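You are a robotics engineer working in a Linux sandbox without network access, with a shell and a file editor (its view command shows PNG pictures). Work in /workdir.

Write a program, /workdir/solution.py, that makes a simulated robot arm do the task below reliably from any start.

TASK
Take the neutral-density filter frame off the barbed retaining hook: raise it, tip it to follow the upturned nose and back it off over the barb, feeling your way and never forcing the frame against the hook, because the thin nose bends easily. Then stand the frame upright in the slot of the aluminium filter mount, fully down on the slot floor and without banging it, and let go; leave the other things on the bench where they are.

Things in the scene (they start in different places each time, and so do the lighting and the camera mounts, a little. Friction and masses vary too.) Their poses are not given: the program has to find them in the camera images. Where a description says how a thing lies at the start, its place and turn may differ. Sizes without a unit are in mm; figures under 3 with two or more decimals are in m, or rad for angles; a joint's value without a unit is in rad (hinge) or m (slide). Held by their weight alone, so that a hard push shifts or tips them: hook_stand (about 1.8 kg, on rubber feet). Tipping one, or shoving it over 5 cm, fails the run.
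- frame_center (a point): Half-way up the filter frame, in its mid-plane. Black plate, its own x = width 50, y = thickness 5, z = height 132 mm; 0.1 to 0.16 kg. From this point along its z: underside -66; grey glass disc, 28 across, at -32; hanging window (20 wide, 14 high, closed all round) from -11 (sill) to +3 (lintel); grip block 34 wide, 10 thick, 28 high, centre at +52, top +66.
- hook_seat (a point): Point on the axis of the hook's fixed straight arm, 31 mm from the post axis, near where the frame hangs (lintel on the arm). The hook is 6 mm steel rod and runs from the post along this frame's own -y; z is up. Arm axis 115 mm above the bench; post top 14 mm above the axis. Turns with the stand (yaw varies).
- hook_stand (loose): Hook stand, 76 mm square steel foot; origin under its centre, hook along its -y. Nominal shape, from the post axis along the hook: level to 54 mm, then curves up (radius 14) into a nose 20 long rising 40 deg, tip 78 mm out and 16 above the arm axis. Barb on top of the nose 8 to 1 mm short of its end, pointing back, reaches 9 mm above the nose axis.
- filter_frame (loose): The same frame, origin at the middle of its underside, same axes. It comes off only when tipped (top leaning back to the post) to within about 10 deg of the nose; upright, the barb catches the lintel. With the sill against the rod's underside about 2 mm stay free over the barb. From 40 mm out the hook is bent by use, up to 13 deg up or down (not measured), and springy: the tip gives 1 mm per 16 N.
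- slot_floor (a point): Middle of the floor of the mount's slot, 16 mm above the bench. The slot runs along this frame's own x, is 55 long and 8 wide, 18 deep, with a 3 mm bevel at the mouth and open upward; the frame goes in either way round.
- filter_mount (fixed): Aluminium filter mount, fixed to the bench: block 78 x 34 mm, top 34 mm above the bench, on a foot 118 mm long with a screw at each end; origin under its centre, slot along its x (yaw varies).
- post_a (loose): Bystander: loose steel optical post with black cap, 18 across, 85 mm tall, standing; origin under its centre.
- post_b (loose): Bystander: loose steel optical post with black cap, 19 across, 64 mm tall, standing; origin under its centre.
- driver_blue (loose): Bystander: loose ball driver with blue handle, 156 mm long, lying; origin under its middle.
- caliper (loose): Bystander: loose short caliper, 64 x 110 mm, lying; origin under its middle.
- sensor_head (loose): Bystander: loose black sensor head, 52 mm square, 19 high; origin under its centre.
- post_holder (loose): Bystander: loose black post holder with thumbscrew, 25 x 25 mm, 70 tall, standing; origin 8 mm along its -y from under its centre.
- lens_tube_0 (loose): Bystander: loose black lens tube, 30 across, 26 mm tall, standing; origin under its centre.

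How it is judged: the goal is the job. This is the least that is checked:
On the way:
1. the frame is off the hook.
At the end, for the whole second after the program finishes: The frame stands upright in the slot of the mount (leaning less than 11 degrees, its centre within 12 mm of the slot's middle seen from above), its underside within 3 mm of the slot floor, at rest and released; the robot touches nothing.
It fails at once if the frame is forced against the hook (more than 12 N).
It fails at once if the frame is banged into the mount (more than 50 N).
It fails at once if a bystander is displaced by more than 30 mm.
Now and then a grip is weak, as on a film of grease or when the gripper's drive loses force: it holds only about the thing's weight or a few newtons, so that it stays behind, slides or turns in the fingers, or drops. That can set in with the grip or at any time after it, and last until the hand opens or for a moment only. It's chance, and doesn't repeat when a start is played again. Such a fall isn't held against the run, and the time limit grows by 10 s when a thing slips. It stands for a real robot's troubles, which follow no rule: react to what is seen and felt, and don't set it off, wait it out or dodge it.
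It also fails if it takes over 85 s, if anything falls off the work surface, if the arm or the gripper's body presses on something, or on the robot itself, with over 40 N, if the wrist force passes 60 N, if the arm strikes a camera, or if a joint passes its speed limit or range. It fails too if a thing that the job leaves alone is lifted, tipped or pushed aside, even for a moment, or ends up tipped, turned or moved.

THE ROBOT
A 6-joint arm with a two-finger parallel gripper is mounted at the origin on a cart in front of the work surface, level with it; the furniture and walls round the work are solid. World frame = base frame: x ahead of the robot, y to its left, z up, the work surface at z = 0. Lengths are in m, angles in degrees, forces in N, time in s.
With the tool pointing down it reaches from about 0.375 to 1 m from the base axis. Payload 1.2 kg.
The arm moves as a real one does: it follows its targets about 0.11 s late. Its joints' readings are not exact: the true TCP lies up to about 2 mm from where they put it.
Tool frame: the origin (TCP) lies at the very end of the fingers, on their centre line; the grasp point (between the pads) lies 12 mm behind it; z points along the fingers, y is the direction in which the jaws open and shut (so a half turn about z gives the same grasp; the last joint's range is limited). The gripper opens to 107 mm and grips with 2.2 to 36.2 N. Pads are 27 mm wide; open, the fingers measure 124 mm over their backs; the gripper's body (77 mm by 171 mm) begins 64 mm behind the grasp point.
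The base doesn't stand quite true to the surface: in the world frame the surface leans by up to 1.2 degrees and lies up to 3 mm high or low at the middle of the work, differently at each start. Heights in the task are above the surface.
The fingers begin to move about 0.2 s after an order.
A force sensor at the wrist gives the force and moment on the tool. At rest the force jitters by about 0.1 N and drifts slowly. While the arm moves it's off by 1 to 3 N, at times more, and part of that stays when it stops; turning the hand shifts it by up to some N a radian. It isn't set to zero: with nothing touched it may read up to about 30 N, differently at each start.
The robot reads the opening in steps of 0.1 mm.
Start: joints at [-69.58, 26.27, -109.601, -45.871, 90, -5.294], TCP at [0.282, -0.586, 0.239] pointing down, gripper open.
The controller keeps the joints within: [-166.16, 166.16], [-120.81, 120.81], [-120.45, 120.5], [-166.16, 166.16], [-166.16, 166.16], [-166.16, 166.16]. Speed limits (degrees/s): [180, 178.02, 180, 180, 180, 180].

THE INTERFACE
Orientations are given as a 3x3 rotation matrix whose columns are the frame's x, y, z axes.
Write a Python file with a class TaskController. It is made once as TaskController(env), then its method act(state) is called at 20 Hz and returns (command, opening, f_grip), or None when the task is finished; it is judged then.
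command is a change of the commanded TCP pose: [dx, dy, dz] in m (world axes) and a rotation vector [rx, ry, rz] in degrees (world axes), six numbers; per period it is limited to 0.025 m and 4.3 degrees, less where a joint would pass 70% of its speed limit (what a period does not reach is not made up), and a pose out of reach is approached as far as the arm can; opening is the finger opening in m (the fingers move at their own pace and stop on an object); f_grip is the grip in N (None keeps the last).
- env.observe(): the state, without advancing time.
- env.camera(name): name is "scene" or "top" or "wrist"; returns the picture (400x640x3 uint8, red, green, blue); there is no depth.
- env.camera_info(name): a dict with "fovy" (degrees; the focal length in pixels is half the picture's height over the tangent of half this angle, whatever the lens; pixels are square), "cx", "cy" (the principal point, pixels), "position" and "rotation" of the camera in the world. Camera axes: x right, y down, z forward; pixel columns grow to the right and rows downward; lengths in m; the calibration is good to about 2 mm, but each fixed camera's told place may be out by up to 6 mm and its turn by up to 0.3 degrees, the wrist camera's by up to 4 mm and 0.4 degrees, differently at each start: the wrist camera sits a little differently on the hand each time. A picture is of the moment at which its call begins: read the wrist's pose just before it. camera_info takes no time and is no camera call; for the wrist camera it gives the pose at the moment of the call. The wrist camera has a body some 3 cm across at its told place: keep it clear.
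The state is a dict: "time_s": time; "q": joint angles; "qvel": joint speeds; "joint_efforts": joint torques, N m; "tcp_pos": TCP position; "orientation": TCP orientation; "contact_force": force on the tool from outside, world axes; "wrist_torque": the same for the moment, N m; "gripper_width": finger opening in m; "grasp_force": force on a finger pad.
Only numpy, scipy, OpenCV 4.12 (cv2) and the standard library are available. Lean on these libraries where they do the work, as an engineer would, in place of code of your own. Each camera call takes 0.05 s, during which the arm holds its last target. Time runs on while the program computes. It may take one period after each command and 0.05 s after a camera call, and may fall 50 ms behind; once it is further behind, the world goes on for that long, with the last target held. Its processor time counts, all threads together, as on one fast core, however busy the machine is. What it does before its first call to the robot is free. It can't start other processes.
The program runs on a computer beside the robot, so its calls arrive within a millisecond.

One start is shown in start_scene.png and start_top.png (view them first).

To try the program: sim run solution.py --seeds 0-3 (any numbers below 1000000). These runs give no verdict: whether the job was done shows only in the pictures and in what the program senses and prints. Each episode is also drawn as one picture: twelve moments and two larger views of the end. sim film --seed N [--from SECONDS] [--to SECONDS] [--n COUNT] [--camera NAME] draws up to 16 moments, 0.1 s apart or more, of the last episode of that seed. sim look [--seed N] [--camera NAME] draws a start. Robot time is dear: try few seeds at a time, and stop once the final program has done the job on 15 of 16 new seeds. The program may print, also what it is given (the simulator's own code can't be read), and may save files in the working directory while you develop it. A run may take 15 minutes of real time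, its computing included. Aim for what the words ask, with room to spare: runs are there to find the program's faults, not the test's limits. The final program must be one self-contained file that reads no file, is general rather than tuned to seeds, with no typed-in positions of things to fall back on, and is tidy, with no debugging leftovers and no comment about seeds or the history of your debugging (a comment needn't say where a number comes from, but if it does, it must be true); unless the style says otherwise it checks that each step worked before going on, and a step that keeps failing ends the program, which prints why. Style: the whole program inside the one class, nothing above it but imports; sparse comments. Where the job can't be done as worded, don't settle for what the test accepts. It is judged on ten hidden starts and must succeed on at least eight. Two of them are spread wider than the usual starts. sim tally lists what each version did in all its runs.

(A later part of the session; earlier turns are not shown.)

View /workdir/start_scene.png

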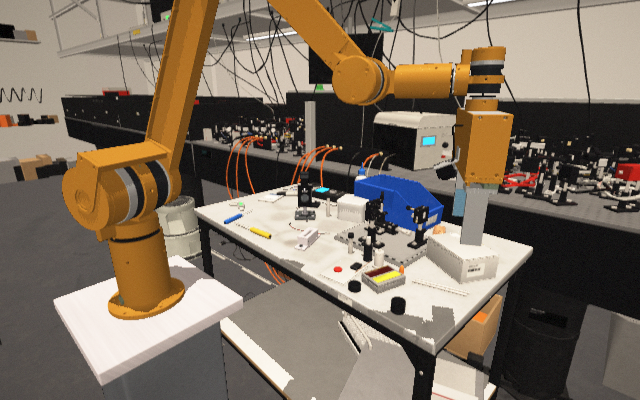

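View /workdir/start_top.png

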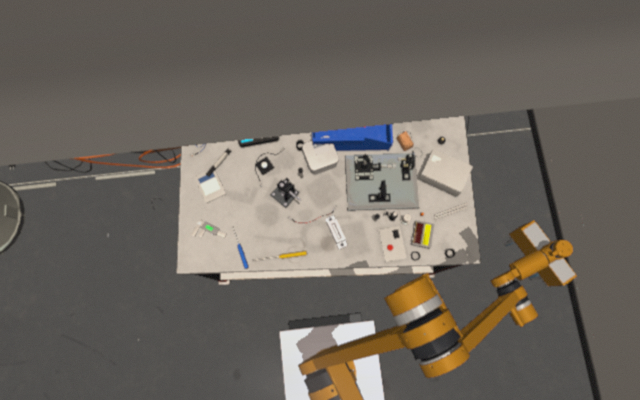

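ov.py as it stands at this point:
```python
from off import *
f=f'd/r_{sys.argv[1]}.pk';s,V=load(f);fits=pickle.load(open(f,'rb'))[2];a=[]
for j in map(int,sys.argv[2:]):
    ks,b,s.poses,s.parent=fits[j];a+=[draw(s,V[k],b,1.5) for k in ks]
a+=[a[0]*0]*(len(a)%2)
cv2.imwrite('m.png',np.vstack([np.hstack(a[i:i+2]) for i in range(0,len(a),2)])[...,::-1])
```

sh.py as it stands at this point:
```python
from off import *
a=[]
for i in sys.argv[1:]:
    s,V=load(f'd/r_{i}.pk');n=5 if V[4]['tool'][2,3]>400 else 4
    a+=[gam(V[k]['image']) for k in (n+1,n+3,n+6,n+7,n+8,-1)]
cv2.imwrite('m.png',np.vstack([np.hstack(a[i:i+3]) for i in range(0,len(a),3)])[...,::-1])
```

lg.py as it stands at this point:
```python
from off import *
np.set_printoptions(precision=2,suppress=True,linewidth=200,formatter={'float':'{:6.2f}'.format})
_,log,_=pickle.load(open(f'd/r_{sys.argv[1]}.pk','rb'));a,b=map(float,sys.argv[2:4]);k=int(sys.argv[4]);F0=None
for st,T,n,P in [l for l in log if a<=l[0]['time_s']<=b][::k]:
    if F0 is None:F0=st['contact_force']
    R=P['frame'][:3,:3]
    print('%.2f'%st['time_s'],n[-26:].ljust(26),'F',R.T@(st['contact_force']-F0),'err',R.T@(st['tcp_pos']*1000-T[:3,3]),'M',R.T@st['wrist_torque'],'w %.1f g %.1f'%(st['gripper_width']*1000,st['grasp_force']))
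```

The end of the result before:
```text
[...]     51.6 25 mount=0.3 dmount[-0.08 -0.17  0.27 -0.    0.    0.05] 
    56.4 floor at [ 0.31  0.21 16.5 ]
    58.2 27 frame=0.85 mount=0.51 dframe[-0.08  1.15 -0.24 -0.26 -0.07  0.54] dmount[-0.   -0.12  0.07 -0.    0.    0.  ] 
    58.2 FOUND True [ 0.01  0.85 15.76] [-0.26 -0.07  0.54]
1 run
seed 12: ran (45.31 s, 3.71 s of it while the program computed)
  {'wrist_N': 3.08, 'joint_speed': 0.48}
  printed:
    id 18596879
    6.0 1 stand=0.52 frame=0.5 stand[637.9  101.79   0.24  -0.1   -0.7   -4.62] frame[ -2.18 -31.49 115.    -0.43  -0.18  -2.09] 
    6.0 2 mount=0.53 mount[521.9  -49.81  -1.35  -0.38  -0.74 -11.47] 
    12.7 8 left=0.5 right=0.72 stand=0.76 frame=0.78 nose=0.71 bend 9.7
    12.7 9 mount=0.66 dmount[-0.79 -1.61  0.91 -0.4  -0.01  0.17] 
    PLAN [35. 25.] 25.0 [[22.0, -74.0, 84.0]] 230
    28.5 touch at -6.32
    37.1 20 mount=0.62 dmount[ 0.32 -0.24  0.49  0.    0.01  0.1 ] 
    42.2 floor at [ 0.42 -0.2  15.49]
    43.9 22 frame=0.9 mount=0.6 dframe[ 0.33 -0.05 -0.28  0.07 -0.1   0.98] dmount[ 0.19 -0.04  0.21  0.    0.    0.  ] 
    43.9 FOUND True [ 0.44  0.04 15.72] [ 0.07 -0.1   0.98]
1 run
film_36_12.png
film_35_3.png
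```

```bash
cd /workdir; python3 ov.py 19572134 12 14 17 18 20 22 23 25; cp m.png m2.png; python3 sh.py 18596879; python3 lg.py 19572134 18.5 49 8; grep -A50 "19572134" all.txt | tail -42 | grep -E "^ +(1[89]|[2-5][0-9])\.[0-9] [0-9]"
```

View /workdir/m2.png

View /workdir/pics/film_35_3.png

View /workdir/m.png

```text
18.58 ork_off/centre_on_rod/move F [  0.00   0.00   0.00] err [ -0.07   0.21  -0.06] M [ -0.02   0.01   0.02] w 10.0 g 4.3
18.98 ork_off/centre_on_rod/move F [ -0.39   0.28  -0.29] err [ -0.51   0.01  -2.18] M [ -0.02   0.03   0.00] w 10.0 g 4.1
19.38 ork_off/centre_on_rod/wait F [ -0.37   0.12  -1.36] err [ -0.22   0.16  -0.19] M [  0.01   0.05   0.00] w 10.0 g 25.0
19.83 ork_off/centre_on_rod/wait F [  0.05   0.14  -1.35] err [ -0.07   0.48  -0.08] M [  0.02   0.05   0.00] w 10.0 g 25.0
20.28 ork_off/centre_on_rod/move F [ -0.35   0.28  -1.56] err [ -0.89   0.27  -0.15] M [  0.02   0.04   0.01] w 10.0 g 25.0
20.68 ork_off/centre_on_rod/move F [ -0.56  -0.16  -1.46] err [ -1.94   0.14  -0.12] M [  0.01  -0.02  -0.00] w 10.0 g 25.0
21.08 ork_off/centre_on_rod/move F [ -0.72   0.11  -1.41] err [ -2.76   0.18   1.41] M [  0.02  -0.12   0.01] w 10.0 g 25.0
21.48 ork_off/centre_on_rod/move F [  0.54   0.97  -1.28] err [ -3.44   0.15   1.58] M [  0.02  -0.30   0.00] w 10.0 g 25.0
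21.88 ork_off/centre_on_rod/move F [  0.67   0.61  -1.21] err [ -3.81   0.13   1.63] M [  0.01  -0.48   0.02] w 10.0 g 25.0
22.28 ork_off/centre_on_rod/move F [  0.05   0.58  -1.14] err [ -3.78   0.12   1.53] M [  0.02  -0.64   0.02] w 10.0 g 25.0
22.68 ork_off/centre_on_rod/move F [  0.36  -0.17  -0.52] err [ -3.30   0.12   1.29] M [  0.01  -0.77   0.01] w 10.0 g 25.0
23.08 ork_off/centre_on_rod/move F [  0.97   0.54  -1.12] err [ -2.33   0.13   1.00] M [  0.00  -0.86   0.02] w 10.0 g 25.0
23.48 ork_off/centre_on_rod/move F [  1.26   0.65  -0.77] err [ -0.90   0.14   0.49] M [ -0.00  -0.89   0.01] w 10.0 g 25.0
23.88 unhook/work_off/mean_force F [  0.99   0.47  -0.82] err [ -0.22   0.18   0.04] M [  0.00  -0.89   0.01] w 10.0 g 25.0
24.28 unhook/work_off/slide      F [  1.10   0.47  -0.55] err [ -0.16   1.55   0.18] M [  0.00  -0.89   0.00] w 10.0 g 25.0
24.68 unhook/work_off/slide      F [  1.17  -0.10  -0.32] err [  0.24  -0.27  -0.19] M [  0.02  -0.90   0.00] w 10.0 g 25.0
25.08 unhook/work_off/slide      F [  1.25   0.76  -0.83] err [ -0.54   0.33   0.21] M [  0.15  -0.88   0.02] w 10.0 g 25.0
25.48 unhook/work_off/slide      F [  1.01   0.22  -0.42] err [ -0.61   0.27   0.25] M [  0.27  -0.86   0.03] w 10.0 g 25.0
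25.88 unhook/work_off/slide      F [  0.57   0.59  -0.51] err [ -0.74   0.20   0.31] M [  0.38  -0.81   0.04] w 9.8 g 25.0
26.28 unhook/work_off/slide      F [  0.81   1.24  -0.50] err [ -0.56   0.68   0.16] M [  0.47  -0.77   0.05] w 9.8 g 25.0
26.68 unhook/work_off/slide      F [  0.84   1.08  -0.47] err [ -0.54   1.42   0.10] M [  0.51  -0.76   0.04] w 9.8 g 25.0
27.08 unhook/work_off/slide      F [  0.91   0.86  -0.57] err [ -0.90   0.52   0.20] M [  0.51  -0.75   0.04] w 9.8 g 25.0
27.48 unhook/work_off/slide      F [  0.89   1.21  -0.58] err [ -0.15   0.35   0.06] M [  0.54  -0.73   0.05] w 9.8 g 25.0
27.88 unhook/work_off/slide      F [  0.70   1.16  -0.50] err [ -0.25   0.57   0.02] M [  0.57  -0.71   0.04] w 9.8 g 25.0
28.28 unhook/work_off/slide      F [  0.79   1.19  -0.39] err [ -0.20   0.78  -0.03] M [  0.62  -0.68   0.04] w 9.8 g 25.0
28.68 unhook/work_off/slide      F [  0.53   1.45  -0.53] err [ -0.11   0.84  -0.05] M [  0.65  -0.65   0.05] w 9.8 g 25.0
29.08 unhook/work_off/slide      F [  0.71   1.20  -0.37] err [ -0.11   0.95  -0.06] M [  0.67  -0.64   0.05] w 9.8 g 25.0
29.48 unhook/work_off/slide      F [  0.36   1.40  -0.45] err [ -0.35   1.25  -0.16] M [  0.67  -0.63   0.06] w 9.8 g 25.0
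29.88 nhook/work_off/settle/wait F [  0.45   1.35  -0.24] err [  0.16   0.56  -0.26] M [  0.67  -0.63   0.05] w 9.8 g 25.0
30.28 nhook/work_off/settle/wait F [  0.40   1.04  -0.27] err [ -0.21  -0.26   0.10] M [  0.66  -0.64   0.06] w 9.8 g 25.0
30.73 _sill/feel_sill/mean_force F [  0.62   1.19  -0.31] err [ -0.21  -0.25   0.10] M [  0.68  -0.64   0.06] w 9.8 g 25.0
31.13 rk_off/feel_sill/feel_sill F [  0.53   1.11  -0.35] err [ -0.18  -0.28  -0.26] M [  0.67  -0.63   0.05] w 9.8 g 25.0
31.53 rk_off/feel_sill/feel_sill F [  0.42   1.29  -0.48] err [ -0.05  -0.20  -0.13] M [  0.67  -0.63   0.06] w 9.8 g 25.0
31.93 rk_off/feel_sill/feel_sill F [  0.87   1.20  -0.59] err [  0.01  -0.18  -0.16] M [  0.67  -0.63   0.05] w 9.8 g 25.0
32.33 rk_off/feel_sill/feel_sill F [  0.97   1.38  -0.77] err [  0.49   0.36   0.25] M [  0.69  -0.64   0.06] w 9.8 g 25.0
32.78 unhook/work_off/slide      F [  0.58   1.05  -0.71] err [  0.04   0.38   0.05] M [  0.67  -0.63   0.05] w 9.8 g 25.0
33.18 unhook/work_off/slide      F [  0.56   1.33  -0.58] err [ -0.45   0.86   0.15] M [  0.67  -0.62   0.06] w 9.8 g 25.0
33.58 unhook/work_off/slide      F [  0.74   1.37  -0.49] err [ -0.07   0.52   0.10] M [  0.67  -0.63   0.06] w 9.8 g 25.0
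33.98 unhook/work_off/slide      F [  0.55   1.38  -0.68] err [ -0.08   0.46   0.07] M [  0.66  -0.63   0.06] w 9.8 g 25.0
34.38 unhook/work_off/slide      F [  0.58   1.48  -0.58] err [ -0.08   0.46   0.07] M [  0.68  -0.63   0.04] w 9.8 g 25.0
34.78 unhook/work_off/slide      F [  0.71   1.55  -0.53] err [ -0.09   0.45   0.07] M [  0.69  -0.63   0.06] w 9.8 g 25.0
35.18 unhook/work_off/slide      F [  0.77   1.42  -0.44] err [ -0.08   0.46   0.06] M [  0.67  -0.63   0.05] w 9.8 g 25.0
35.58 unhook/work_off/slide      F [  0.45   1.33  -0.59] err [ -0.08   0.46   0.06] M [  0.66  -0.62   0.06] w 9.8 g 25.0
35.98 unhook/work_off/slide      F [  0.50   1.24  -0.50] err [ -0.08   0.45   0.06] M [  0.67  -0.62   0.05] w 9.8 g 25.0
36.38 unhook/work_off/slide      F [  0.55   1.45  -0.43] err [ -0.08   0.51   0.06] M [  0.67  -0.62   0.05] w 9.8 g 25.0
36.78 unhook/work_off/slide      F [  0.61   1.20  -0.58] err [ -0.08   0.82   0.06] M [  0.68  -0.64   0.05] w 9.8 g 25.0
37.18 unhook/work_off/slide      F [  0.52   1.34  -0.22] err [ -0.08   1.28   0.06] M [  0.67  -0.63   0.06] w 9.8 g 25.0
37.58 unhook/work_off/slide      F [  0.47   1.42  -0.33] err [ -0.09   1.42   0.07] M [  0.68  -0.62   0.05] w 9.8 g 25.0
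37.98 unhook/move                F [  0.91   1.78  -0.37] err [ 11.49  12.47  -5.09] M [  0.72  -0.68   0.05] w 9.8 g 25.0
38.38 unhook/move                F [  0.02   1.73  -1.12] err [ 15.33  16.48  -5.92] M [  0.63  -0.61   0.06] w 9.8 g 25.0
38.78 shift_grip/carry/move      F [  0.77   1.09  -1.26] err [  9.37  -6.13  -1.68] M [  0.65  -0.68   0.04] w 9.8 g 25.0
39.18 shift_grip/carry/move      F [  1.05  -0.11  -0.04] err [ 15.14 -16.28  -4.49] M [  0.55  -0.67   0.06] w 9.8 g 25.0
39.58 shift_grip/carry/move      F [  1.09   1.84  -0.83] err [  9.96 -22.56  -5.46] M [  0.38  -0.58   0.03] w 9.8 g 25.0
39.98 shift_grip/carry/move      F [  0.25   0.79  -0.19] err [  1.11 -20.81  -2.24] M [  0.19  -0.33   0.02] w 10.0 g 25.0
40.38 shift_grip/carry/move      F [ -0.56   0.83  -1.58] err [ -2.68 -11.56   0.70] M [  0.06  -0.08   0.01] w 10.0 g 25.0
40.78 shift_grip/settle/wait     F [ -0.26   0.65  -1.12] err [ -0.84  -0.46  -0.02] M [  0.02   0.03  -0.01] w 10.0 g 25.0
41.23 shift_grip/carry/move      F [  0.29   0.10   0.02] err [  0.43  -0.11  21.82] M [  0.01   0.04   0.00] w 10.0 g 25.0
41.63 shift_grip/carry/move      F [ -0.62   0.27  -1.44] err [ -0.18   0.13  27.39] M [  0.00   0.04  -0.01] w 10.0 g 25.0
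42.03 shift_grip/carry/move      F [  0.00   0.70  -1.48] err [ -0.65   0.34   6.10] M [  0.01   0.03  -0.01] w 10.0 g 25.0
42.43 hift_grip/lower/mean_force F [ -0.26   0.48  -1.30] err [  0.06   0.30   0.15] M [  0.01   0.04  -0.00] w 10.0 g 25.0
42.83 shift_grip/lower           F [ -0.28   0.46  -1.34] err [  0.31  -0.01   1.47] M [  0.01   0.04  -0.01] w 10.0 g 25.0
43.23 shift_grip/lower           F [ -0.02   0.43  -1.10] err [  0.06  -0.01   0.71] M [  0.00   0.03   0.00] w 10.0 g 25.0
43.63 shift_grip/lower           F [ -0.25   0.21  -1.09] err [  0.04  -0.00   0.59] M [ -0.00   0.04   0.00] w 10.0 g 25.0
44.03 shift_grip/lower           F [ -0.26   0.50  -1.14] err [  0.03  -0.00   0.57] M [ -0.01   0.04  -0.00] w 10.0 g 25.0
44.43 shift_grip/wait            F [ -0.08   0.44   0.27] err [  0.23  -0.01   0.49] M [  0.01   0.01   0.00] w 14.0 g 0.0
44.83 shift_grip/move            F [ -0.07   0.01  -0.08] err [ -0.08  -0.51  -1.81] M [  0.01  -0.00   0.00] w 18.0 g 0.0
45.23 shift_grip/move            F [  0.12  -0.21   0.06] err [  1.59  -0.76   0.37] M [ -0.00  -0.18  -0.00] w 18.0 g 0.0
45.63 shift_grip/move            F [ -0.32   0.40   0.36] err [  0.91  -0.77  -0.38] M [ -0.01  -0.34  -0.00] w 18.0 g 0.0
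46.03 shift_grip/settle/wait     F [ -0.16   0.15  -0.05] err [ -0.25  -0.38  -0.44] M [  0.01  -0.39  -0.01] w 18.0 g 0.0
46.43 shift_grip/close/wait      F [ -0.13   0.17  -0.00] err [  0.16   0.22   0.24] M [  0.00  -0.39  -0.00] w 18.0 g 0.0
46.83 shift_grip/carry/move      F [ -0.09   0.40  -0.10] err [  0.21   0.25   0.23] M [  0.01  -0.40  -0.00] w 9.8 g 25.0
47.28 shift_grip/carry/move      F [ -0.27   0.34  -1.42] err [  0.09   0.11  -2.61] M [  0.00  -0.51   0.01] w 10.0 g 25.0
47.73 shift_grip/carry/move      F [ -0.20   0.67  -2.11] err [ -0.46   0.21 -20.20] M [ -0.00  -0.56   0.01] w 10.0 g 25.0
48.13 shift_grip/carry/move      F [ -0.82   1.23  -1.25] err [  0.54   0.13 -31.61] M [  0.01  -0.50  -0.01] w 9.8 g 25.0
48.53 insert/insert/carry/move   F [ -0.04   0.75  -0.93] err [  3.58   2.19  -0.05] M [ -0.00  -0.48  -0.00] w 9.8 g 25.0
48.93 insert/insert/carry/move   F [  0.65   0.80  -1.56] err [ 26.80  21.81  -0.21] M [  0.03  -0.54  -0.01] w 9.8 g 25.0
    18.5 11 frame=0.48 dframe[-0.    0.43  0.   -0.01  0.    0.18] 
    18.5 12 frame=0.77 dframe[-0.07 -0.01  0.74  0.04 -1.31  0.02] 
    19.4 13 frame=0.8 dframe[ 0.43  0.06 -1.75  0.03 -0.54  0.01] 
    19.4 14 stand=0.77 nose=0.73 dstand[-0.07 -0.06  0.19 -0.02 -0.01 -0.06] 
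    20.0 15 frame=0.78 dframe[-0.01  0.   -0.13  0.02 -0.01  0.02] 
    30.5 16 frame=0.82 dframe[-0.07 -0.01 -0.19 -0.04  0.1   0.06] 
    30.5 17 stand=0.62 nose=0.68 dstand[ 0.75 -0.49 -1.1  -0.14  0.03  0.05] 
    32.7 18 frame=0.81 dframe[-0.17 -0.01 -0.18 -0.04  0.21  0.06] 
    40.9 19 frame=0.86 dframe[ 0.01 -0.04  0.18 -0.07  0.18  0.05] 
    46.8 20 frame=0.9 dframe[-0.    0.59  0.    0.09  0.    0.42] 
    46.8 21 frame=0.92 dframe[-0.45 -0.11 -0.63  0.07 -0.18  0.01] 
    47.5 22 frame=0.92 dframe[-0.32 -0.07 -0.24  0.05 -0.23 -0.  ] 
    50.3 23 frame=0.91 dframe[ 0.11  0.04 -2.52  0.12  0.26  0.02] 
    51.6 24 frame=0.9 dframe[-0.18 -0.03 -0.1   0.07 -0.41 -0.04] 
    51.6 25 mount=0.3 dmount[-0.08 -0.17  0.27 -0.    0.    0.05] 
    52.3 26 frame=0.9 dframe[-0.15 -0.03 -0.27  0.05 -0.25 -0.05] 
    58.2 27 frame=0.85 mount=0.51 dframe[-0.08  1.15 -0.24 -0.26 -0.07  0.54] dmount[-0.   -0.12  0.07 -0.    0.    0.  ]
```

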